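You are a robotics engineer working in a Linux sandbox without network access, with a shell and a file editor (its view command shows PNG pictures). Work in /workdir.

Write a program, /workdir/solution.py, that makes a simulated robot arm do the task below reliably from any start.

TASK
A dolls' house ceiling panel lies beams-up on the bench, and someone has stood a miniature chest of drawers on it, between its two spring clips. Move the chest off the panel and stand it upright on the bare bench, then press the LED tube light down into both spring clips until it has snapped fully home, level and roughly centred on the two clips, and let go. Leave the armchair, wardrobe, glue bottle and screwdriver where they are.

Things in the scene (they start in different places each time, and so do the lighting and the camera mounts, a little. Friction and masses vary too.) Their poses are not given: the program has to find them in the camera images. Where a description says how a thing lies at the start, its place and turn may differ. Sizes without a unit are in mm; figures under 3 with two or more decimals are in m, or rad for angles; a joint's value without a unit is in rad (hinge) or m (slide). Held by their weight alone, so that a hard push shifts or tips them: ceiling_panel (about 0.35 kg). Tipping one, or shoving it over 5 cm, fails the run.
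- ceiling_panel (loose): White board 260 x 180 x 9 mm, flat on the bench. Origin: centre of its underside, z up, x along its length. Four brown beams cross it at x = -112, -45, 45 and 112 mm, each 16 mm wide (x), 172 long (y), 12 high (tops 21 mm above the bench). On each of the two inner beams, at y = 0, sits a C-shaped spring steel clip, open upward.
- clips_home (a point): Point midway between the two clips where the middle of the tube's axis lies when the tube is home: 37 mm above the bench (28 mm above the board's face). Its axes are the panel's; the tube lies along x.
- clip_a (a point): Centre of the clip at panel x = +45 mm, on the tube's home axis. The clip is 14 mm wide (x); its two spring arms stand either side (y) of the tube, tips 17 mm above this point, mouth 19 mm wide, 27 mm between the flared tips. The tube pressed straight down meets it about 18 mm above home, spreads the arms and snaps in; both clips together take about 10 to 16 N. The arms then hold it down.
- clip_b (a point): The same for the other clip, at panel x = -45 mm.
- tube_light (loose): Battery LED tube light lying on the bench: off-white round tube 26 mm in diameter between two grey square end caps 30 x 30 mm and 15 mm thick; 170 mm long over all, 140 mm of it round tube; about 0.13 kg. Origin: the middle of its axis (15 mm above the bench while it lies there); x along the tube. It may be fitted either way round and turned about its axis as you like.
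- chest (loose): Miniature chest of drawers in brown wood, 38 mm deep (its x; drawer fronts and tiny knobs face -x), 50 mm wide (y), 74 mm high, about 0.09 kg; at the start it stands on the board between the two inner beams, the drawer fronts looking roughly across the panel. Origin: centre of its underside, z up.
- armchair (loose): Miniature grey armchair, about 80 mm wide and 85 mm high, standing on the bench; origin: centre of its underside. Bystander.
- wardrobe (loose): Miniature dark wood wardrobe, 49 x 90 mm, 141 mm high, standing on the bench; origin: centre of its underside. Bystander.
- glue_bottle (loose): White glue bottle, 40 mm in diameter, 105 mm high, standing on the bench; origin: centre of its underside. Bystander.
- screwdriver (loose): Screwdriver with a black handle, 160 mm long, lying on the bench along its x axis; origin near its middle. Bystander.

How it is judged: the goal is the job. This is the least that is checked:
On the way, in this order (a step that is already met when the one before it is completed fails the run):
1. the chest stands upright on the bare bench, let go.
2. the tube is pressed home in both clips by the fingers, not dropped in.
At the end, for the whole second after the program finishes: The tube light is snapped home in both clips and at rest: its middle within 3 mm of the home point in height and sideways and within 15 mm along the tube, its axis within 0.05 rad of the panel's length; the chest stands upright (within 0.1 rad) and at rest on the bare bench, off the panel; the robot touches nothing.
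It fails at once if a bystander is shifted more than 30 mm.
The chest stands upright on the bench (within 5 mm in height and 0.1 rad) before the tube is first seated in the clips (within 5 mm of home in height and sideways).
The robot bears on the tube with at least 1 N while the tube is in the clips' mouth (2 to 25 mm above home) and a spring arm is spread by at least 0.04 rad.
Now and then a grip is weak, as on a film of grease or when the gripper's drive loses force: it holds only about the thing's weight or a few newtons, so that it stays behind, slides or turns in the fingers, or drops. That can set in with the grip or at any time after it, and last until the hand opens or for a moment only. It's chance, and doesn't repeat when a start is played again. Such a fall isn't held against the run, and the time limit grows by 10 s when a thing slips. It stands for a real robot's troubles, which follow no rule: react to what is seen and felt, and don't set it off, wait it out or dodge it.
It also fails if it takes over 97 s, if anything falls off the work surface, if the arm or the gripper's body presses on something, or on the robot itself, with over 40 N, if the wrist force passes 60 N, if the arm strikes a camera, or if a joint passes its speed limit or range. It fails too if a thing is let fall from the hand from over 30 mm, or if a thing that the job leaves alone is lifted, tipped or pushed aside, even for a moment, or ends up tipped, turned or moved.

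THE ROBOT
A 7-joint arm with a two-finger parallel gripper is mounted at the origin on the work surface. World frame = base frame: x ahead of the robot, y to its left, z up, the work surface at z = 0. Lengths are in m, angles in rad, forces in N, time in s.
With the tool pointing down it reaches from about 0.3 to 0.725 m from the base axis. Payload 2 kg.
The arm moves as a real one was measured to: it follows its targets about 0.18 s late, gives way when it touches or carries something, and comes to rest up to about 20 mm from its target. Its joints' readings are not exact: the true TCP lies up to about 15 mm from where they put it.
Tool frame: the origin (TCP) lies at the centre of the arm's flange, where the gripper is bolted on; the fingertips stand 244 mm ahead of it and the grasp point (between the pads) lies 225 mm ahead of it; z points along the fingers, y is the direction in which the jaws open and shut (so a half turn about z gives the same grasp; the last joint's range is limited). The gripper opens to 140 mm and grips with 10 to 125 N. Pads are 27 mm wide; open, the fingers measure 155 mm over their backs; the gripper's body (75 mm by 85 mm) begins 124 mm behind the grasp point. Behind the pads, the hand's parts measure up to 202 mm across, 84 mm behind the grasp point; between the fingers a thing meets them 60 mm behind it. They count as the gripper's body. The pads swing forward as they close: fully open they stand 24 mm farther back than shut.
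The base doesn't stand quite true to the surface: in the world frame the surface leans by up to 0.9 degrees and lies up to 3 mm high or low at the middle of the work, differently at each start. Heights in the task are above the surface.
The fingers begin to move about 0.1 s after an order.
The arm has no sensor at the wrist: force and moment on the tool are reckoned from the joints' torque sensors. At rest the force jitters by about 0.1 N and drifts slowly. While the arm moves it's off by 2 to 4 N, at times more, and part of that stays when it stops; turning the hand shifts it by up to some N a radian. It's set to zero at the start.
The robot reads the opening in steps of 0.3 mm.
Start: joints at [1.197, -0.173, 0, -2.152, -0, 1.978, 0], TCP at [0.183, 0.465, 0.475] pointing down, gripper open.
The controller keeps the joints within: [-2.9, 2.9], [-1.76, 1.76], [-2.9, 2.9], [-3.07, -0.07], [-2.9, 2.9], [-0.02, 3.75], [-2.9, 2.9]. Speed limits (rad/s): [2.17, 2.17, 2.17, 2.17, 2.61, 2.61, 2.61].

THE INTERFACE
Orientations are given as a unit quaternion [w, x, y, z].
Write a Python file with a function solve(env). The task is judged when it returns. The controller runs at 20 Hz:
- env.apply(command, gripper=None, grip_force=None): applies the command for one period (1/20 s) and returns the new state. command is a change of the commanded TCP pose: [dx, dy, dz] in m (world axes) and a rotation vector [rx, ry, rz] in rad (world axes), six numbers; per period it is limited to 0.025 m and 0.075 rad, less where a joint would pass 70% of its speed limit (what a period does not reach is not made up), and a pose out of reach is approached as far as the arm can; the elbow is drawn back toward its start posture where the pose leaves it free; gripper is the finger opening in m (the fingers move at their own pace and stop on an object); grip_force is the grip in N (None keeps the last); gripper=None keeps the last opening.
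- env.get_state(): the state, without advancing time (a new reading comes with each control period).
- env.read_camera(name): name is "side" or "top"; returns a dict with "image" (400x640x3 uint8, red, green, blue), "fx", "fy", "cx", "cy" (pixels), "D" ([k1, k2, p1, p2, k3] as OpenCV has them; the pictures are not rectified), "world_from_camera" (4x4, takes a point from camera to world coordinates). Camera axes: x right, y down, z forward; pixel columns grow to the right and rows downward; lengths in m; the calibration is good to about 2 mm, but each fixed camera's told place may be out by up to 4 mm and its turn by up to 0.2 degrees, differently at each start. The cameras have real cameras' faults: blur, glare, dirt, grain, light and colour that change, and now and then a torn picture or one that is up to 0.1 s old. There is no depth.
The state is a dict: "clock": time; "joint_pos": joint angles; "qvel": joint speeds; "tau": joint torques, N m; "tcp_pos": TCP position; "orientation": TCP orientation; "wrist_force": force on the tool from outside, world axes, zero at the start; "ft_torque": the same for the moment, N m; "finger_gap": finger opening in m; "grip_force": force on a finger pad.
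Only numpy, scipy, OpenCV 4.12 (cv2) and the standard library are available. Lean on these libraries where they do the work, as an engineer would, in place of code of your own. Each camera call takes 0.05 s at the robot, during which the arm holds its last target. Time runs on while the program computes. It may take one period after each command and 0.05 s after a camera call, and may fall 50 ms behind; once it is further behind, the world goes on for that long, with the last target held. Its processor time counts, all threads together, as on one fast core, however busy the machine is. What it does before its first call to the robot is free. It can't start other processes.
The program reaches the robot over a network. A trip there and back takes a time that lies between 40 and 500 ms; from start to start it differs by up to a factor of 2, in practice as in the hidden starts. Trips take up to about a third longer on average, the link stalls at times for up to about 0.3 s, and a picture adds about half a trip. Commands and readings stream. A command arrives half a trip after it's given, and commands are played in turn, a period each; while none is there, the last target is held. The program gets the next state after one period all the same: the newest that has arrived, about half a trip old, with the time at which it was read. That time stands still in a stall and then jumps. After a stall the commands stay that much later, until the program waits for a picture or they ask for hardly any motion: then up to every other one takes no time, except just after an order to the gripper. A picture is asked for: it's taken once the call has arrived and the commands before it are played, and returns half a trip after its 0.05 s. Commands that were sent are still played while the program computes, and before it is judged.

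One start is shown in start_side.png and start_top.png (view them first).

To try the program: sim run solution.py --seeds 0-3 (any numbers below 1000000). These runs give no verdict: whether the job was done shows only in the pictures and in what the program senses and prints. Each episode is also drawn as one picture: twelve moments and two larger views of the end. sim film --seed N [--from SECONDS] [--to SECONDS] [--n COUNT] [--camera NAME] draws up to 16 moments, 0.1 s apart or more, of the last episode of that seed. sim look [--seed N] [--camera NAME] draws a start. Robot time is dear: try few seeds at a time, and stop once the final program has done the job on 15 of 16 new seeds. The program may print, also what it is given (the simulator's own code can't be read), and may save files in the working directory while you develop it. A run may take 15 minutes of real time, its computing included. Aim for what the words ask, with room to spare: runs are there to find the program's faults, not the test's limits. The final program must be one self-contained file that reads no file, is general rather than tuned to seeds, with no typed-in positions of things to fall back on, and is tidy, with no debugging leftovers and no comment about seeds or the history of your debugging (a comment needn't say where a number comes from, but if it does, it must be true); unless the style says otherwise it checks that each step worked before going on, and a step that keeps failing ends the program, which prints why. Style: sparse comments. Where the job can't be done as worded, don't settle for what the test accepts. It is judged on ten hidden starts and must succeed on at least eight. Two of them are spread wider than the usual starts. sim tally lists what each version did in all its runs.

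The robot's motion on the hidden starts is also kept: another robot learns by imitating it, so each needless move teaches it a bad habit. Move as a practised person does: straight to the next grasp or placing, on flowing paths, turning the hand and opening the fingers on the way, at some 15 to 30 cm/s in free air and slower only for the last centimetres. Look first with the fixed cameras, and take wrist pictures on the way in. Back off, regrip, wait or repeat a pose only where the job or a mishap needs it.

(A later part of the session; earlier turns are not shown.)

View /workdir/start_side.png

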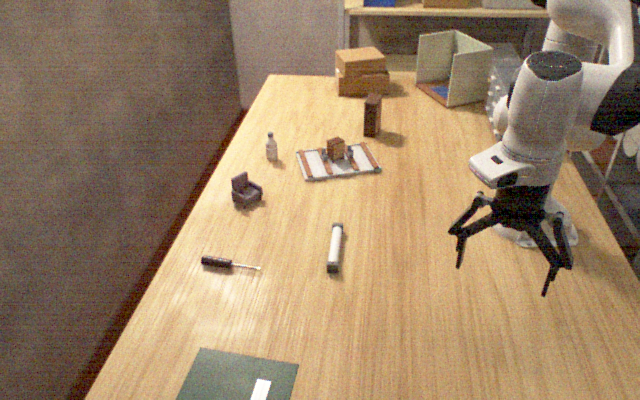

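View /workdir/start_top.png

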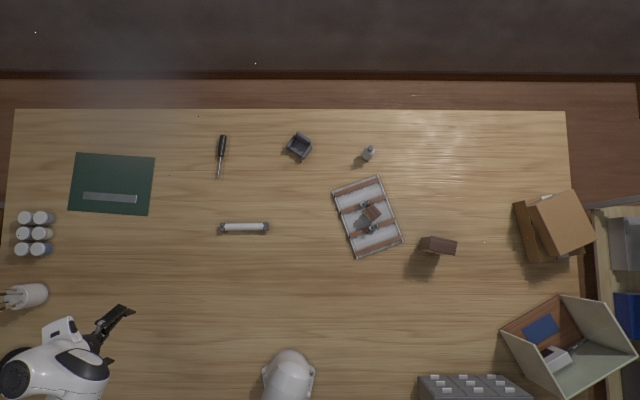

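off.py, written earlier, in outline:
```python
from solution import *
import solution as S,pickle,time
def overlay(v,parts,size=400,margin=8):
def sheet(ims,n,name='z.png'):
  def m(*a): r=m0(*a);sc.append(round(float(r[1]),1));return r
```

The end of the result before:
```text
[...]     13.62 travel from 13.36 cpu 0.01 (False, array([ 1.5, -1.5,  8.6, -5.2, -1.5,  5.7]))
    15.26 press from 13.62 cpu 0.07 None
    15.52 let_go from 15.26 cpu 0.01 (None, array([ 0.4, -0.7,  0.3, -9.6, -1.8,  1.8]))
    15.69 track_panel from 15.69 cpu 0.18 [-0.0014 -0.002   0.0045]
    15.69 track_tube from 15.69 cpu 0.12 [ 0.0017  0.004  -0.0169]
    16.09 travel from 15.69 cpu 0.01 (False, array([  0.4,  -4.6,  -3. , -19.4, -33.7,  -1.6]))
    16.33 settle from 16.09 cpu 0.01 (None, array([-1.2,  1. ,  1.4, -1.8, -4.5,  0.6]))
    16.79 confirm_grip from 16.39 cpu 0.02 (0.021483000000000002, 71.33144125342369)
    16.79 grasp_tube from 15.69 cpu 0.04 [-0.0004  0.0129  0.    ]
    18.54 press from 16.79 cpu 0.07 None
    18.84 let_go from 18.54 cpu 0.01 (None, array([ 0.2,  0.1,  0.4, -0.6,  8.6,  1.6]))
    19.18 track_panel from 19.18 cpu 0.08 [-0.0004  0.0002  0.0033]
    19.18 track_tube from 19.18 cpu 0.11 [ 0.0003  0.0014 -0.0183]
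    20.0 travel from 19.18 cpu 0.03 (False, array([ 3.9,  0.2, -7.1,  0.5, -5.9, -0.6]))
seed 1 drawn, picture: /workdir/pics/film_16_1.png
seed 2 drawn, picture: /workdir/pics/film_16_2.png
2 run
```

View /workdir/pics/film_16_1.png

```bash
cd /workdir; cat > show.py <<'E'
from off import *
import sys
def load(k): return pickle.load(open(f'data/r{k}.pkl','rb'))
if __name__=='__main__':
  L=load(sys.argv[1]);t0,t1=float(sys.argv[2]),float(sys.argv[3]);st=int(sys.argv[4]) if len(sys.argv)>4 else 1
  for s,p,T,push,trim,g in L['steps'][::st]:
    if t0<=s['clock']<=t1: print('%.2f'%s['clock'],(p[:3]*1e3).round(1),(twist_between(tip_frame(p),T)*1e3).round(1),'F',s['wrist_force'].round(1),round(push,1),'gap %.1f %.0f'%(s['finger_gap']*1e3,s['grip_force']),(trim*1e3).round(0))
  ims=[]
  for n,x,parts,a,b in L['draw']:
    name,shot,s=L['pics'][n]
    if t0<=s['clock']<=t1:
        rig=Rig();rig.x=x;ims.append(overlay(View(name,shot,rig),[p for p in parts if p[0]!=SKIP],480))
  if ims: sheet(ims,4)
E
python3 show.py 41393 10.5 19.5
```

View /workdir/z.png

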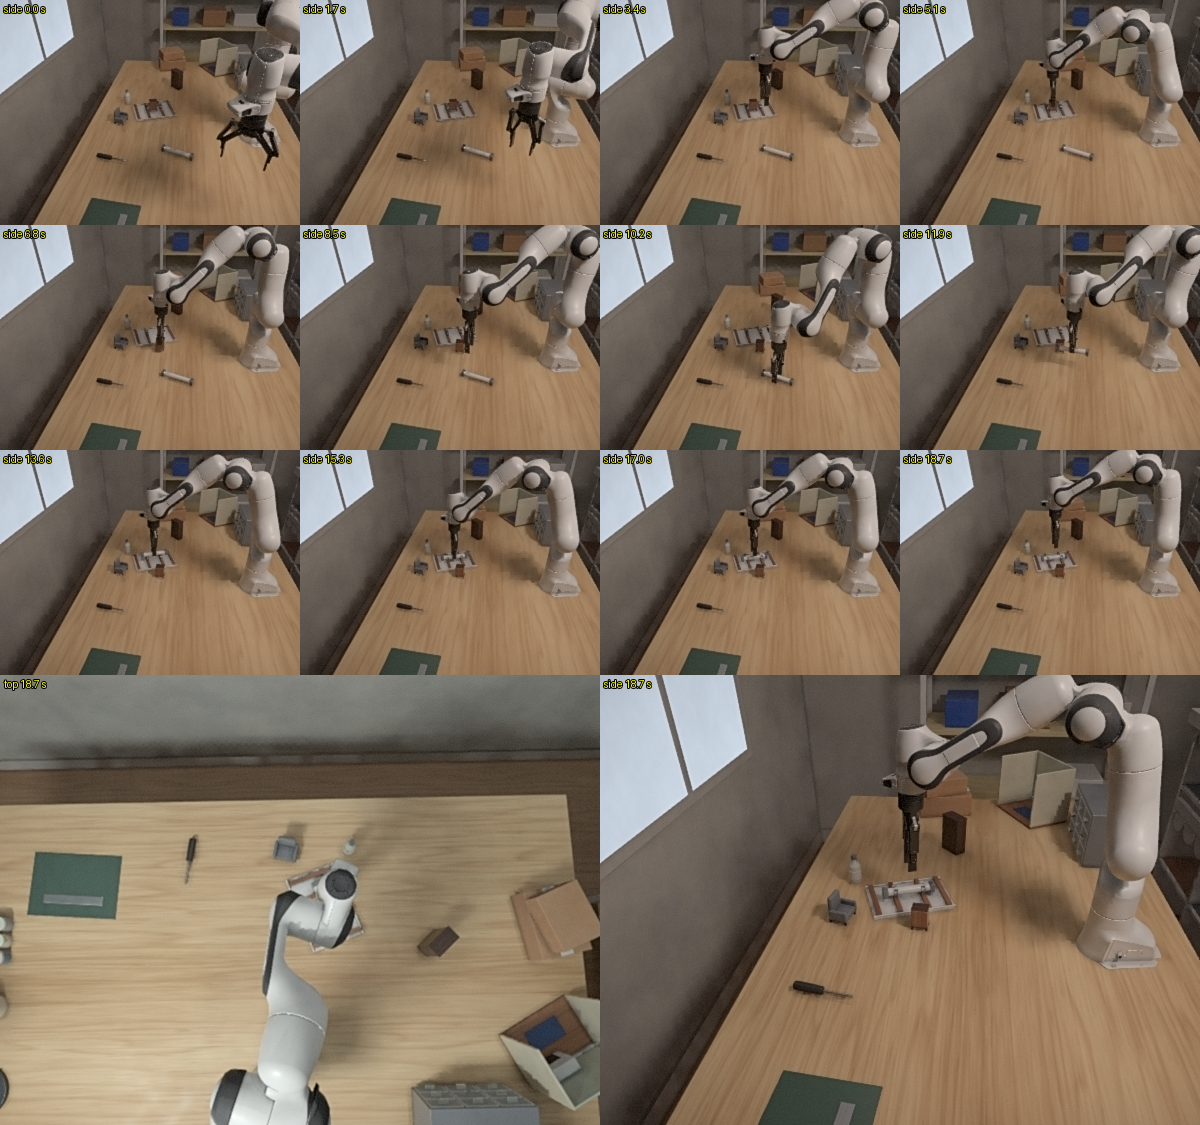

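```text
10.52 [569.5  81.8  75.5] [ -16.4  -79.3    0.2    6.     5.1 -326.6] F [-1.6  0.   0. ] 0.0 gap 22.0 70 [ 0. -0. -1.  2. -4. -4.]
10.57 [571.6  96.8  75.5] [ -18.3  -76.7    0.6    5.6    4.1 -318.5] F [-1.8 -0.9 -2.9] 0.0 gap 22.0 70 [ 0. -0. -1.  2. -4. -4.]
10.62 [573.5 111.   75.5] [ -19.1  -73.7    1.4    5.2    1.4 -307.5] F [-2.2  0.8 -1.5] 0.0 gap 22.0 70 [ 0. -0. -1.  2. -4. -4.]
10.67 [575.3 124.2  75.5] [ -18.1  -70.2    2.4    5.5   -2.5 -293.8] F [-2.3  0.5 -0.6] 0.0 gap 22.0 70 [ 0. -0. -1.  2. -4. -4.]
10.71 [577.  136.4  75.5] [ -17.2  -68.7    3.1    6.3   -4.2 -287.6] F [-0.6  0.2 -1.5] 0.0 gap 22.0 70 [ 0. -0. -1.  2. -4. -4.]
10.76 [578.5 147.3  75.5] [ -15.9  -63.8    3.5    6.9   -4.2 -268.8] F [-1.9 -1.  -1.2] 0.0 gap 22.0 70 [ 0. -0. -1.  2. -4. -4.]
10.82 [579.8 156.9  75.5] [ -14.   -55.9    3.5    7.5   -3.6 -238.9] F [-3.  -1.7 -1.7] 0.0 gap 22.0 70 [ 0. -0. -1.  2. -4. -4.]
10.87 [581.  165.1  75.5] [ -12.7  -49.9    3.2    7.8   -3.1 -216.3] F [-1.2 -0.8 -2.4] 0.0 gap 22.0 70 [ 0. -0. -1.  2. -4. -4.]
10.92 [581.9 171.9  75.5] [ -11.4  -43.3    2.7    7.9   -2.6 -191.9] F [-1.1 -0.8 -1.6] 0.0 gap 22.0 70 [ 0. -0. -1.  2. -4. -4.]
10.97 [582.6 177.1  75.5] [ -10.1  -36.1    2.1    8.    -2.1 -165.7] F [-1.4  0.2 -0.6] 0.0 gap 22.0 70 [ 0. -0. -1.  2. -4. -3.]
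11.01 [583.1 180.8  74.9] [  -9.1  -30.2    2.2    8.    -1.7 -144.6] F [-1.1 -1.1 -0.8] 0.0 gap 22.0 70 [ 0. -0. -1.  2. -4. -3.]
11.07 [583.4 182.8  72.1] [  -7.6  -20.4    4.3    7.9   -1.3 -109.3] F [-1.1 -0.4 -0.9] 0.0 gap 22.0 70 [ 0.  0. -1.  2. -4. -2.]
11.12 [583.5 183.3  67.8] [ -6.2 -12.2   8.2   7.9  -1.  -79.7] F [-2.1  0.4 -1. ] 0.0 gap 22.0 70 [ 1.  1. -1.  1. -4.  1.]
11.16 [583.5 183.3  63.2] [ -5.1  -6.2  12.4   7.8  -0.9 -57.6] F [ 0.1 -0.4 -1.1] 0.0 gap 22.0 70 [ 1.  1. -1.  1. -4.  4.]
11.22 [583.5 183.3  59.5] [ -3.7   0.5  15.7   7.6  -0.9 -33.1] F [-1.1  0.4 -0.4] 0.0 gap 22.0 70 [ 1.  1. -1.  0. -4.  7.]
11.27 [583.5 183.3  57.9] [ -2.5   4.6  16.8   7.7  -1.3 -18.1] F [-0.8  0.6 -0.5] 0.0 gap 22.0 70 [ 2.  1. -1.  0. -3.  9.]
11.31 [583.5 183.3  57.9] [-1.7  6.8 16.   7.5 -1.6 -9.8] F [-1.5 -1.5 -0.4] 0.0 gap 22.0 70 [ 2.  1. -1. -0. -3. 10.]
11.37 [583.5 183.3  57.9] [-1.2  8.  13.5  6.8 -1.  -3.9] F [-2.6 -0.2 -0.5] 0.0 gap 22.0 70 [ 2.  1. -2. -1. -3. 11.]
11.41 [583.5 183.3  57.9] [-0.9  7.8 10.7  6.3 -0.6 -2. ] F [-1.3 -1.   0.4] 0.0 gap 22.0 70 [ 2.  1. -3. -1. -3. 11.]
11.47 [583.5 183.3  57.9] [-0.1  6.7  5.9  5.3  0.2 -0. ] F [-0.8 -1.8 -1.1] 0.0 gap 22.0 70 [ 2.  0. -3. -2. -3. 11.]
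11.52 [583.5 183.3  57.9] [0.4 5.4 1.9 4.7 1.5 1.4] F [-0.8 -0.4 -2.7] 0.0 gap 22.0 70 [ 2. -0. -4. -2. -3. 11.]
11.57 [583.5 183.3  57.9] [ 0.6  3.9 -1.4  4.1  3.4  2.7] F [-1.9 -0.  -2.8] 0.0 gap 22.0 70 [ 2. -0. -4. -2. -3. 11.]
11.61 [583.5 183.3  57.9] [ 0.8  2.6 -3.3  3.3  4.5  3.5] F [-1.5 -0.6 -1.9] 0.0 gap 22.0 70 [ 2. -1. -4. -3. -4. 11.]
11.67 [583.5 183.3  57.9] [ 1.1  0.9 -4.8  2.1  5.2  4.1] F [-0.3 -2.6 -2.4] 0.0 gap 22.0 70 [ 2. -1. -3. -3. -4. 11.]
11.72 [583.5 183.3  57.9] [ 1.5 -0.2 -5.3  1.   5.1  4.5] F [-0.3 -2.  -1.2] 0.0 gap 22.0 70 [ 2. -1. -3. -3. -4. 11.]
11.77 [583.5 183.3  57.9] [ 1.8 -1.1 -5.3 -0.1  4.6  4.3] F [-0.1 -1.6  0. ] 0.0 gap 22.0 70 [ 1. -1. -3. -3. -4. 10.]
11.82 [583.5 183.3  57.9] [ 2.1 -1.6 -5.4 -1.1  4.1  4. ] F [-0.  -1.3  0. ] 0.0 gap 22.0 70 [ 1. -1. -2. -3. -5. 10.]
11.86 [583.5 183.3  57.9] [ 2.1 -1.8 -5.4 -2.1  3.7  4. ] F [-0.6 -0.6 -0.9] 0.0 gap 22.0 70 [ 1. -0. -2. -3. -5. 10.]
11.92 [583.5 183.3  57.9] [ 2.2 -2.  -5.4 -3.7  3.2  4.4] F [-0.4 -1.5 -0.2] 0.0 gap 22.0 70 [ 1. -0. -2. -3. -5. 10.]
11.96 [583.5 183.3  57.9] [ 2.3 -2.  -5.3 -4.6  2.7  4.9] F [-0.3 -1.1 -0.3] 0.0 gap 22.0 70 [ 1. -0. -1. -2. -5.  9.]
12.01 [583.5 183.3  57.9] [ 2.3 -1.7 -5.  -5.5  2.   5.8] F [-0.3 -1.6 -0.4] 0.0 gap 22.0 70 [ 1. -0. -1. -2. -6.  9.]
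12.07 [583.5 183.3  57.9] [ 2.3 -1.3 -4.7 -6.2  1.2  6.8] F [ 0.  -1.5 -1.5] 0.0 gap 22.0 70 [ 0. -0. -1. -2. -6.  9.]
12.12 [583.5 183.3  57.9] [ 2.4 -0.9 -4.3 -6.7  0.4  7.6] F [-1.1 -1.  -2.6] 0.0 gap 22.0 70 [ 0. -0. -1. -1. -6.  8.]
12.72 [583.5 183.3  57.3] [ 3.3 -0.  -0.9 -3.  -0.6  2.2] F [-1.3 -2.1 -1.3] 0.0 gap 22.0 70 [ 0. -0. -1. -1. -6.  8.]
12.77 [583.7 183.3  55.7] [ 3.1 -0.1  0.6 -1.2  5.1  2.2] F [-1.3 -2.  -1.4] 0.0 gap 22.0 70 [ 0. -0. -1. -1. -6.  8.]
12.82 [583.8 183.4  54.2] [ 3.  -0.1  2.2  0.5 10.8  2.2] F [-1.4 -2.  -1.3] 0.0 gap 22.0 70 [ 0. -0. -1. -1. -5.  8.]
12.87 [583.8 183.4  53.5] [ 2.9 -0.2  2.7  0.7 13.2  2.2] F [-1.4 -2.1 -1. ] 0.0 gap 22.0 70 [-0. -0. -1. -1. -5.  8.]
12.91 [583.8 183.4  53.5] [ 3.1 -0.4  2.4  0.1 11.4  2.4] F [-1.  -2.7 -1.3] 0.0 gap 22.0 70 [-0. -0. -0. -1. -5.  8.]
12.97 [583.8 183.4  53.5] [ 3.8 -0.1  1.2 -0.2  5.5  3.8] F [-1.1 -0.8 -0.8] 0.0 gap 22.0 70 [-1. -0. -0. -1. -6.  8.]
13.01 [583.8 183.4  53.5] [ 3.9  0.2  0.1 -0.4  1.7  5.3] F [-1.3 -1.7 -1.7] 0.0 gap 22.0 70 [-1. -0. -1. -1. -6.  7.]
13.07 [583.8 183.4  53.5] [ 3.   0.8 -1.5 -0.7  0.7  7. ] F [-0.5 -0.7 -1.8] 0.0 gap 22.0 70 [-1. -0. -1. -1. -6.  7.]
13.12 [583.8 183.4  53.5] [ 1.8  1.1 -2.5 -1.1  2.1  8. ] F [-2.  -1.9 -1.2] 0.0 gap 22.0 70 [-1. -1. -0. -1. -6.  7.]
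13.17 [583.8 183.4  53.5] [ 1.2  1.1 -2.8 -1.5  2.9  8.4] F [-2.2 -1.8 -0.4] 0.0 gap 22.0 70 [-1. -1. -0. -0. -6.  6.]
13.22 [583.8 183.4  53.5] [ 1.1  0.9 -2.8 -2.1  2.8  8.5] F [-2.2 -1.6 -1. ] 0.0 gap 22.0 70 [-1. -1. -0. -0. -6.  6.]
13.27 [583.8 183.4  53.5] [ 1.1  0.6 -2.6 -2.7  2.4  8.3] F [-2.2 -1.2 -0.5] 0.0 gap 22.0 70 [-2. -1.  0. -0. -6.  5.]
13.30 [583.8 183.4  53.5] [ 1.1  0.4 -2.4 -3.   2.   8.1] F [-1.6 -1.  -0.6] 0.0 gap 22.0 70 [-2. -1.  0. -0. -6.  5.]
13.36 [583.8 183.4  53.5] [ 1.3 -0.1 -2.  -3.6  1.3  7.7] F [-1.2 -1.4 -1. ] 0.0 gap 22.0 70 [-2. -1.  0.  0. -7.  4.]
13.42 [583.8 183.4  52.3] [ 1.4 -0.6 -0.3 -4.2  0.5  7.3] F [-1.7 -2.5 -1.1] 0.0 gap 22.0 70 [-2. -1.  0.  0. -7.  4.]
13.47 [583.8 183.4  49.2] [ 1.5 -0.9  3.1 -4.6 -0.   6.9] F [-2.2 -1.7 -1.3] 0.0 gap 22.0 70 [-2. -1.  0.  1. -7.  3.]
13.52 [583.8 183.4  45.8] [ 1.4 -1.1  6.8 -4.6 -0.4  6.2] F [-2.4 -1.5 -0.7] 0.0 gap 22.0 70 [-2. -1.  0.  1. -7.  3.]
13.57 [583.8 183.4  43.7] [ 1.4 -1.3  9.  -4.8 -0.5  5.7] F [-2.2 -1.  -1. ] 0.0 gap 22.0 70 [-2. -1.  0.  1. -7.  3.]
13.62 [583.8 183.4  43.5] [ 1.5 -1.5  8.6 -5.2 -1.5  5.7] F [-0.4 -0.3 -1.1] 0.0 gap 22.0 70 [-2. -1.  0.  1. -7.  2.]
13.67 [583.8 183.4  43.3] [ 1.5 -1.8  7.4 -5.6 -3.3  5.7] F [ 0.4 -1.  -0.9] 1.0 gap 22.0 70 [-2. -1.  0.  1. -7.  2.]
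13.72 [583.8 183.4  42.6] [ 1.2 -2.   5.8 -5.8 -4.5  6. ] F [-1.9 -1.4 -1.8] 2.0 gap 22.0 70 [-2. -1.  0.  1. -7.  2.]
13.76 [583.8 183.4  41.6] [ 0.8 -1.7  4.9 -5.  -4.8  5.8] F [ 0.2 -1.  -2.3] 3.0 gap 22.0 70 [-2. -1.  0.  1. -7.  2.]
13.82 [583.8 183.4  40.1] [ 0.1 -1.1  4.6 -3.8 -4.1  5.4] F [-1.  -2.4  2.9] 4.0 gap 22.0 70 [-2. -1.  0.  1. -7.  2.]
13.87 [583.8 183.4  38.4] [ 0.1 -1.2  6.2 -4.2 -4.   5.4] F [-1.3 -1.5  3.4] 5.0 gap 22.0 70 [-2. -1.  0.  1. -7.  2.]
13.92 [583.8 183.4  36.5] [ 0.  -1.3  8.  -4.8 -4.1  5.6] F [-0.9 -1.5  4. ] 6.0 gap 22.0 70 [-2. -1.  0.  1. -7.  2.]
13.97 [583.8 183.4  34.5] [-0.  -1.3  9.9 -5.6 -4.2  5.9] F [-1.1 -1.   5. ] 7.0 gap 22.0 71 [-2. -1.  0.  1. -7.  2.]
14.01 [583.8 183.4  32.5] [-0.  -1.4 11.7 -6.1 -4.5  6.2] F [-1.6 -1.5  5.4] 8.0 gap 22.0 71 [-2. -1.  0.  1. -7.  2.]
14.07 [583.8 183.4  30.6] [ 0.1 -1.3 13.  -6.7 -5.6  6.6] F [-1.5 -0.8  7.9] 9.0 gap 22.0 71 [-2. -1.  0.  1. -7.  2.]
14.12 [583.8 183.4  28.9] [ 0.3 -1.4 13.9 -7.  -6.5  6.8] F [-2.1 -0.6 10.1] 10.0 gap 22.0 71 [-2. -1.  0.  1. -7.  2.]
14.17 [583.8 183.4  27.5] [ 0.5 -1.4 14.5 -7.2 -7.3  6.9] F [-0.2 -1.3 11.9] 11.0 gap 22.0 71 [-2. -1.  0.  1. -7.  2.]
14.22 [583.8 183.4  26.4] [ 0.6 -1.5 14.5 -7.4 -8.1  6.9] F [-1.4 -0.1 10.9] 12.0 gap 22.0 71 [-2. -1.  0.  1. -7.  2.]
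14.26 [583.8 183.4  25.7] [ 0.7 -1.6 13.8 -7.5 -8.6  6.8] F [-1.3 -1.2 10.2] 13.0 gap 22.0 71 [-2. -1.  0.  1. -7.  2.]
14.32 [583.8 183.4  25.5] [ 0.7 -1.7 10.9 -7.5 -8.5  6.7] F [-0.1  1.1  8.6] 14.0 gap 22.0 71 [-2. -1.  0.  1. -7.  2.]
14.36 [583.8 183.4  25.5] [ 0.3 -1.8  7.4 -7.5 -7.2  6.8] F [ 0.1 -0.6  3.3] 15.0 gap 22.0 70 [-2. -1.  0.  1. -7.  2.]
14.42 [583.8 183.4  25.5] [-2.2 -2.2 -0.6 -8.8 -0.2  7. ] F [-27.1  -6.1 109.5] 16.0 gap 22.0 86 [-2. -1.  0.  1. -7.  2.]
14.46 [583.8 183.4  25.5] [-1.6 -2.  -0.4 -8.6 -1.1  7. ] F [-1.7 -1.5 13.4] 17.0 gap 22.0 71 [-2. -1.  0.  1. -7.  2.]
14.52 [583.8 183.4  25.5] [-1.6 -2.1 -0.4 -8.6 -1.1  6.8] F [-1.4 -1.1 13.7] 18.0 gap 22.0 71 [-2. -1.  0.  1. -7.  2.]
14.57 [583.8 183.4  25.5] [-1.5 -2.1 -0.4 -8.6 -1.1  6.8] F [-1.5 -1.  13.9] 18.0 gap 22.0 71 [-2. -1.  0.  1. -7.  2.]
14.62 [583.8 183.4  25.5] [-1.5 -2.1 -0.4 -8.6 -1.1  6.8] F [-1.5 -0.8 14. ] 18.7 gap 22.0 71 [-2. -1.  0.  1. -7.  2.]
14.67 [583.8 183.4  25.5] [-1.6 -2.1 -0.4 -8.6 -1.1  6.7] F [-1.5 -0.8 14.3] 19.4 gap 22.0 72 [-2. -1.  0.  1. -7.  2.]
14.72 [583.8 183.4  25.5] [-1.6 -2.1 -0.4 -8.6 -1.   6.5] F [-1.4 -1.  14.4] 20.1 gap 22.0 72 [-2. -1.  0.  1. -7.  2.]
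14.77 [583.8 183.4  25.5] [-1.6 -2.1 -0.4 -8.6 -1.   6.3] F [-1.7 -0.9 14.8] 20.8 gap 22.0 72 [-2. -1.  0.  1. -7.  2.]
14.82 [583.8 183.4  25.5] [-1.6 -2.1 -0.5 -8.7 -1.   6.1] F [-2.  -1.2 15.6] 21.5 gap 22.0 72 [-2. -1.  0.  1. -7.  2.]
14.87 [583.8 183.4  25.5] [-1.6 -2.1 -0.5 -8.8 -1.   5.9] F [-2.1 -1.2 16.6] 22.2 gap 22.0 72 [-2. -1.  0.  1. -7.  2.]
14.92 [583.8 183.4  25.5] [-1.6 -2.1 -0.5 -8.9 -1.   5.7] F [-2.2 -1.2 17.2] 22.9 gap 22.0 72 [-2. -1.  0.  1. -7.  2.]
14.97 [583.8 183.4  25.5] [-1.6 -2.1 -0.5 -9.1 -1.   5.5] F [-2.1 -1.  18.1] 23.6 gap 22.0 72 [-2. -1.  0.  1. -7.  2.]
15.02 [583.8 183.4  25.5] [-1.6 -2.1 -0.5 -9.2 -0.9  5.3] F [-2.5 -1.1 18.9] 24.3 gap 22.0 72 [-2. -1.  0.  1. -7.  2.]
15.07 [582.2 181.2  25. ] [-0.  -0.  -0.  -9.3 -0.9  5.1] F [-2.7 -0.7 19.7] 14.6 gap 22.0 72 [-2. -1.  0.  1. -7.  2.]
15.12 [582.2 181.2  25. ] [-0.  -0.  -0.  -9.4 -0.9  5. ] F [-3.1 -0.9 20.4] 7.3 gap 22.0 72 [-2. -1.  0.  1. -7.  2.]
15.17 [582.2 181.2  25. ] [-0.  -0.  -0.1 -9.6 -0.9  4.8] F [-3.3 -1.  21.2] 0.0 gap 22.0 72 [-2. -1.  0.  1. -7.  2.]
15.22 [582.2 181.2  25. ] [ 0.1 -0.   0.1 -9.6 -1.2  4.6] F [-2.  -0.  15.2] 0.0 gap 22.0 72 [-2. -1.  0.  1. -7.  2.]
15.26 [582.2 181.2  25. ] [ 0.2 -0.   0.3 -9.4 -1.7  4.3] F [-0.7  0.1  8.8] 0.0 gap 22.0 71 [-2. -1.  0.  1. -7.  2.]
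15.32 [582.2 181.2  25. ] [ 0.5  0.   0.7 -9.2 -2.4  3.9] F [-1.1  0.5  1. ] 0.0 gap 22.0 70 [-2. -1.  0.  1. -7.  2.]
15.36 [582.2 181.2  25. ] [ 0.5 -0.   0.7 -9.1 -2.4  3.4] F [-1.5  0.5  0.6] 0.0 gap 22.0 70 [-2. -1.  0.  1. -7.  2.]
15.41 [582.2 181.2  25. ] [ 0.5 -0.1  0.7 -9.  -2.4  2.8] F [-0.7  0.3  1.2] 0.0 gap 22.0 70 [-2. -1.  0.  1. -7.  2.]
15.47 [582.2 181.2  25. ] [ 0.5 -0.2  0.7 -8.9 -2.3  2.2] F [-0.6  0.1 -1.5] 0.0 gap 24.6 27 [-2. -1.  0.  1. -7.  2.]
15.52 [582.2 181.2  25. ] [ 0.4 -0.7  0.3 -9.6 -1.8  1.8] F [-1.6  0.5  0.5] 0.0 gap 36.0 0 [-2. -1.  0.  1. -7.  2.]
15.94 [582.2 181.6  25.4] [  1.   -3.1  -0.2 -13.1  -7.1  -0.7] F [-2.1 -0.1 -0. ] 0.0 gap 49.9 0 [-2. -1.  0.  2. -7.  2.]
15.99 [582.3 182.5  26.6] [  0.8  -3.9  -1.3 -16.7 -18.5  -0.5] F [-2.1 -0.3  0.9] 0.0 gap 49.9 0 [-2. -1.  0.  2. -7.  2.]
16.04 [582.4 183.4  27.7] [  0.7  -4.8  -2.5 -20.2 -30.   -0.4] F [-2.2 -0.4  1.2] 0.0 gap 49.9 0 [-2. -1.  0.  2. -7.  2.]
16.09 [582.5 183.8  28.2] [  0.4  -4.6  -3.  -19.4 -33.7  -1.6] F [-1.8 -0.2  0.6] 0.0 gap 49.9 0 [-2. -1.  0.  2. -6.  2.]
16.14 [582.5 183.8  28.2] [ -0.9  -3.2  -2.8 -14.2 -27.2  -1.6] F [-1.8 -1.3 -0.9] 0.0 gap 49.9 0 [-2. -1.  0.  3. -6.  2.]
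16.19 [582.5 183.8  28.2] [ -2.9  -1.7  -2.   -9.1 -15.2  -1.1] F [-0.2 -0.2 -0.4] 0.0 gap 49.9 0 [-2. -1.  0.  3. -5.  2.]
16.23 [582.5 183.8  28.2] [-3.5 -0.6 -0.9 -5.8 -6.7 -0.4] F [-0.1 -2.8 -0.9] 0.0 gap 49.9 0 [-2. -1.  1.  4. -5.  2.]
16.29 [582.5 183.8  28.2] [-2.4  0.5  0.6 -2.9 -3.2  0.3] F [-0.3 -1.3  0. ] 0.0 gap 49.9 0 [-1. -1.  1.  4. -4.  3.]
16.33 [582.5 183.8  28.2] [-1.2  1.   1.4 -1.8 -4.5  0.6] F [-1.3 -0.2 -0.5] 0.0 gap 49.9 0 [-1. -1.  1.  4. -4.  2.]
16.39 [582.5 183.8  28.2] [-0.4  1.4  1.8 -0.9 -5.6  0.9] F [-1.4 -1.5 -1.1] 0.0 gap 49.9 0 [-1. -1.  1.  4. -4.  2.]
16.44 [582.5 183.8  28.2] [-0.2  1.6  1.7 -0.3 -5.5  1.1] F [-0.7 -0.3 -0.9] 0.0 gap 49.9 0 [-1. -1.  1.  4. -4.  2.]
16.49 [582.5 183.8  28.2] [-0.1  1.6  1.4 -0.1 -5.1  1.3] F [-0.4 -1.2 -0.1] 0.0 gap 49.9 0 [-1. -1.  1.  4. -4.  2.]
16.54 [582.5 183.8  28.2] [-0.2  1.4  1.1 -0.3 -4.8  1. ] F [-0.5 -1.2 -0.4] 0.0 gap 46.0 0 [-1. -1.  1.  4. -4.  2.]
16.59 [582.5 183.8  28.2] [-0.1  1.   1.1 -0.5 -4.8  0.5] F [-1.5 -0.4  0. ] 0.0 gap 33.8 0 [-1. -1.  1.  4. -4.  2.]
16.62 [582.5 183.8  28.2] [-0.2  0.2  1.1 -1.3 -4.2 -0.2] F [-3.4 -0.2 -0. ] 0.0 gap 25.7 3 [-1. -1.  1.  4. -4.  2.]
16.69 [582.5 183.8  28.2] [ 0.4  0.3  1.6 -0.5 -5.1 -1.1] F [-2.9 -2.2  4.3] 0.0 gap 21.5 72 [-1. -1.  1.  4. -4.  2.]
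16.74 [582.5 183.8  28.2] [ 0.3  0.3  1.6 -0.6 -5.1 -1.1] F [-1.8 -2.   0.2] 0.0 gap 21.5 71 [-1. -1.  1.  4. -4.  2.]
16.79 [582.5 183.8  28.2] [ 0.3  0.3  1.6 -0.6 -5.1 -1.1] F [-1.9 -2.1  0.5] 0.0 gap 21.5 71 [-1. -1.  1.  4. -4.  2.]
16.79 [582.5 183.8  28.2] [ 0.3  0.3  1.6 -0.5 -4.9 -1.1] F [-1.9 -2.1  0.5] 1.0 gap 21.5 71 [-1. -1.  1.  4. -4.  2.]
16.79 [582.6 183.8  28.1] [ 0.2  0.3  1.7 -0.3 -4.3 -1.1] F [-1.9 -2.1  0.5] 2.0 gap 21.5 71 [-1. -1.  1.  4. -4.  2.]
16.94 [582.7 183.7  27.9] [ 0.1  0.4  1.8 -0.  -3.3 -1.1] F [-2.  -2.   0.7] 3.0 gap 21.5 71 [-1. -1.  1.  4. -4.  2.]
16.99 [582.9 183.7  27.7] [-0.   0.4  2.   0.4 -2.  -1.1] F [-2.  -2.1  0.6] 4.0 gap 21.5 71 [-1. -1.  1.  4. -4.  2.]
17.04 [583.1 183.6  27.5] [-0.2  0.5  2.3  0.9 -0.5 -1.1] F [-2.  -2.1  0.5] 5.0 gap 21.5 71 [-1. -1.  1.  4. -4.  2.]
17.09 [583.3 183.6  27.3] [-0.4  0.5  2.5  1.4  1.2 -1.1] F [-2.1 -1.9  0.6] 6.0 gap 21.5 71 [-1. -1.  1.  4. -4.  2.]
17.14 [583.5 183.5  27. ] [-0.7  0.6  2.8  1.8  2.9 -1. ] F [-2.4 -1.5  0.7] 7.0 gap 21.5 71 [-1. -1.  1.  4. -4.  2.]
17.19 [583.7 183.4  26.7] [-0.9  0.6  3.   1.8  4.7 -0.7] F [-2.2 -1.4  1.7] 8.0 gap 21.5 71 [-1. -1.  1.  4. -4.  2.]
17.24 [583.9 183.3  26.5] [-1.2  0.7  3.2  1.5  6.2 -0.4] F [-2.  -1.5  2.8] 9.0 gap 21.5 72 [-1. -1.  1.  4. -4.  2.]
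17.29 [584.1 183.3  26.2] [-1.4  0.7  3.4  1.2  7.6  0. ] F [-1.8 -1.4  3.6] 10.0 gap 21.5 72 [-1. -1.  1.  4. -4.  2.]
17.34 [584.3 183.2  26. ] [-1.6  0.8  3.5  1.   8.7  0.3] F [-2.3 -1.1  5.6] 11.0 gap 21.5 72 [-1. -1.  1.  4. -4.  2.]
17.38 [584.4 183.2  25.9] [-1.8  0.8  3.6  0.8  9.5  0.6] F [-2.7 -1.3  7. ] 12.0 gap 21.5 72 [-1. -1.  1.  4. -4.  2.]
17.44 [584.5 183.2  25.8] [-1.9  0.8  3.7  0.5  9.9  0.8] F [-3.  -1.5  8.2] 13.0 gap 21.5 72 [-1. -1.  1.  4. -4.  2.]
17.49 [584.5 183.2  25.8] [-1.9  0.8  3.7  0.2 10.   1. ] F [-2.9 -1.7  9.7] 14.0 gap 21.5 72 [-1. -1.  1.  4. -4.  2.]
17.54 [584.5 183.2  25.8] [-1.9  0.8  3.6 -0.1  9.8  1.2] F [-3.2 -1.4 11. ] 15.0 gap 21.5 72 [-1. -1.  1.  4. -4.  2.]
17.59 [584.5 183.2  25.8] [-1.9  0.8  3.6 -0.4  9.5  1.3] F [-3.2 -1.7 12.3] 16.0 gap 21.5 72 [-1. -1.  1.  4. -4.  2.]
17.63 [584.5 183.2  25.8] [-2.   0.8  3.5 -0.5  9.3  1.4] F [-3.2 -1.7 13.2] 17.0 gap 21.5 73 [-1. -1.  1.  4. -4.  2.]
17.69 [584.5 183.2  25.8] [-2.   0.8  3.5 -0.7  9.1  1.5] F [-3.2 -1.8 14.7] 18.0 gap 21.5 73 [-1. -1.  1.  4. -4.  2.]
17.74 [584.5 183.2  25.8] [-2.   0.8  3.5 -0.7  9.1  1.5] F [-3.2 -1.6 14.8] 18.0 gap 21.5 73 [-1. -1.  1.  4. -4.  2.]
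17.79 [584.5 183.2  25.8] [-2.   0.8  3.5 -0.7  9.1  1.5] F [-3.4 -1.6 14.8] 18.7 gap 21.5 73 [-1. -1.  1.  4. -4.  2.]
17.84 [584.5 183.2  25.8] [-2.   0.8  3.5 -0.7  9.2  1.5] F [-3.2 -1.6 15.1] 19.4 gap 21.5 73 [-1. -1.  1.  4. -4.  2.]
17.89 [584.5 183.2  25.8] [-2.1  0.8  3.4 -0.7  9.3  1.5] F [-2.9 -1.5 15.6] 20.1 gap 21.5 73 [-1. -1.  1.  4. -4.  2.]
17.93 [584.5 183.2  25.8] [-2.1  0.8  3.4 -0.8  9.3  1.5] F [-2.8 -1.5 16.1] 20.8 gap 21.5 73 [-1. -1.  1.  4. -4.  2.]
17.98 [584.5 183.2  25.8] [-2.1  0.7  3.4 -0.8  9.4  1.5] F [-2.6 -1.5 16.6] 21.5 gap 21.5 73 [-1. -1.  1.  4. -4.  2.]
18.04 [584.5 183.2  25.8] [-2.1  0.7  3.4 -0.8  9.4  1.5] F [-2.5 -1.6 16.8] 22.2 gap 21.5 73 [-1. -1.  1.  4. -4.  2.]
18.08 [584.5 183.2  25.8] [-2.2  0.7  3.4 -0.8  9.4  1.5] F [-2.3 -1.4 17.3] 22.9 gap 21.5 73 [-1. -1.  1.  4. -4.  2.]
18.14 [584.5 183.2  25.8] [-2.2  0.7  3.3 -0.8  9.5  1.5] F [-2.3 -1.4 18.2] 23.6 gap 21.5 73 [-1. -1.  1.  4. -4.  2.]
18.18 [584.5 183.2  25.8] [-2.2  0.7  3.3 -0.8  9.5  1.5] F [-2.4 -1.3 18.8] 24.3 gap 21.5 73 [-1. -1.  1.  4. -4.  2.]
18.24 [584.5 183.2  25.8] [-2.2  0.7  3.3 -0.8  9.6  1.5] F [-2.3 -1.2 19.9] 25.0 gap 21.5 73 [-1. -1.  1.  4. -4.  2.]
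18.29 [584.5 183.2  25.8] [-2.2  0.7  3.3 -0.9  9.6  1.5] F [-2.4 -1.3 20.6] 25.7 gap 21.5 73 [-1. -1.  1.  4. -4.  2.]
18.34 [582.3 183.9  29. ] [-0.  -0.  -0.  -0.9  9.7  1.5] F [-2.5 -1.3 21.3] 15.4 gap 21.5 73 [-1. -1.  1.  4. -4.  2.]
18.39 [582.3 183.9  29. ] [-0.  -0.  -0.1 -0.9  9.7  1.5] F [-2.6 -1.2 22.2] 7.7 gap 21.5 73 [-1. -1.  1.  4. -4.  2.]
18.43 [582.3 183.9  29. ] [-0.1 -0.  -0.1 -0.9  9.8  1.5] F [-2.7 -1.2 22.8] 0.0 gap 21.5 73 [-1. -1.  1.  4. -4.  2.]
18.49 [582.3 183.9  29. ] [-0.1 -0.  -0.1 -0.9  9.8  1.5] F [-2.9 -1.3 23.6] 0.0 gap 21.5 73 [-1. -1.  1.  4. -4.  2.]
18.54 [582.3 183.9  29. ] [-0.1 -0.  -0.1 -0.9  9.9  1.5] F [-3.  -1.3 24.3] 0.0 gap 21.5 74 [-1. -1.  1.  4. -4.  2.]
18.59 [582.3 183.9  29. ] [-0.  -0.   0.  -0.8  9.6  1.5] F [-1.7 -0.7 18.2] 0.0 gap 21.5 73 [-1. -1.  1.  4. -4.  2.]
18.63 [582.3 183.9  29. ] [ 0.2  0.1  0.3 -0.6  8.9  1.6] F [-1.4 -1.1 10.9] 0.0 gap 21.5 72 [-1. -1.  1.  4. -4.  2.]
18.69 [582.3 183.9  29. ] [ 0.5  0.2  0.7 -0.4  8.   1.6] F [-0.7 -1.5  2.4] 0.0 gap 21.5 72 [-1. -1.  1.  4. -4.  2.]
18.73 [582.3 183.9  29. ] [ 0.6  0.2  0.7 -0.3  7.8  1.6] F [-1.2 -1.4  0.2] 0.0 gap 21.5 71 [-1. -1.  1.  4. -4.  2.]
18.79 [582.3 183.9  29. ] [ 0.6  0.2  0.7 -0.3  7.8  1.6] F [-0.4 -1.3 -2.6] 0.0 gap 22.6 55 [-1. -1.  1.  4. -4.  2.]
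18.84 [582.3 183.9  29. ] [ 0.2  0.1  0.4 -0.6  8.6  1.6] F [-1.3 -1.1 -0.3] 0.0 gap 33.5 0 [-1. -1.  1.  4. -4.  2.]
19.34 [582.3 183.9  30.3] [ 0.2 -0.1 -0.9 -1.2  8.5  1.6] F [-1.3 -0.3 -0.4] 0.0 gap 49.9 0 [-1. -1.  1.  4. -5.  2.]
19.40 [582.3 183.9  34. ] [ 0.2 -0.2 -4.7 -1.2  8.5  1.6] F [-1.3 -0.4 -0.4] 0.0 gap 49.9 0 [-1. -1.  1.  4. -5.  2.]
19.45 [582.3 183.9  40. ] [  0.2  -0.2 -10.7  -1.2   8.5   1.6] F [-1.1 -0.2 -0.6] 0.0 gap 49.9 0 [-2. -1.  1.  4. -6.  2.]
19.50 [582.3 183.9  47.9] [  0.2  -0.2 -18.5  -1.4   8.3   1.5] F [-1.1 -0.1 -0.8] 0.0 gap 49.9 0 [-2. -1.  1.  5. -6.  2.]
```

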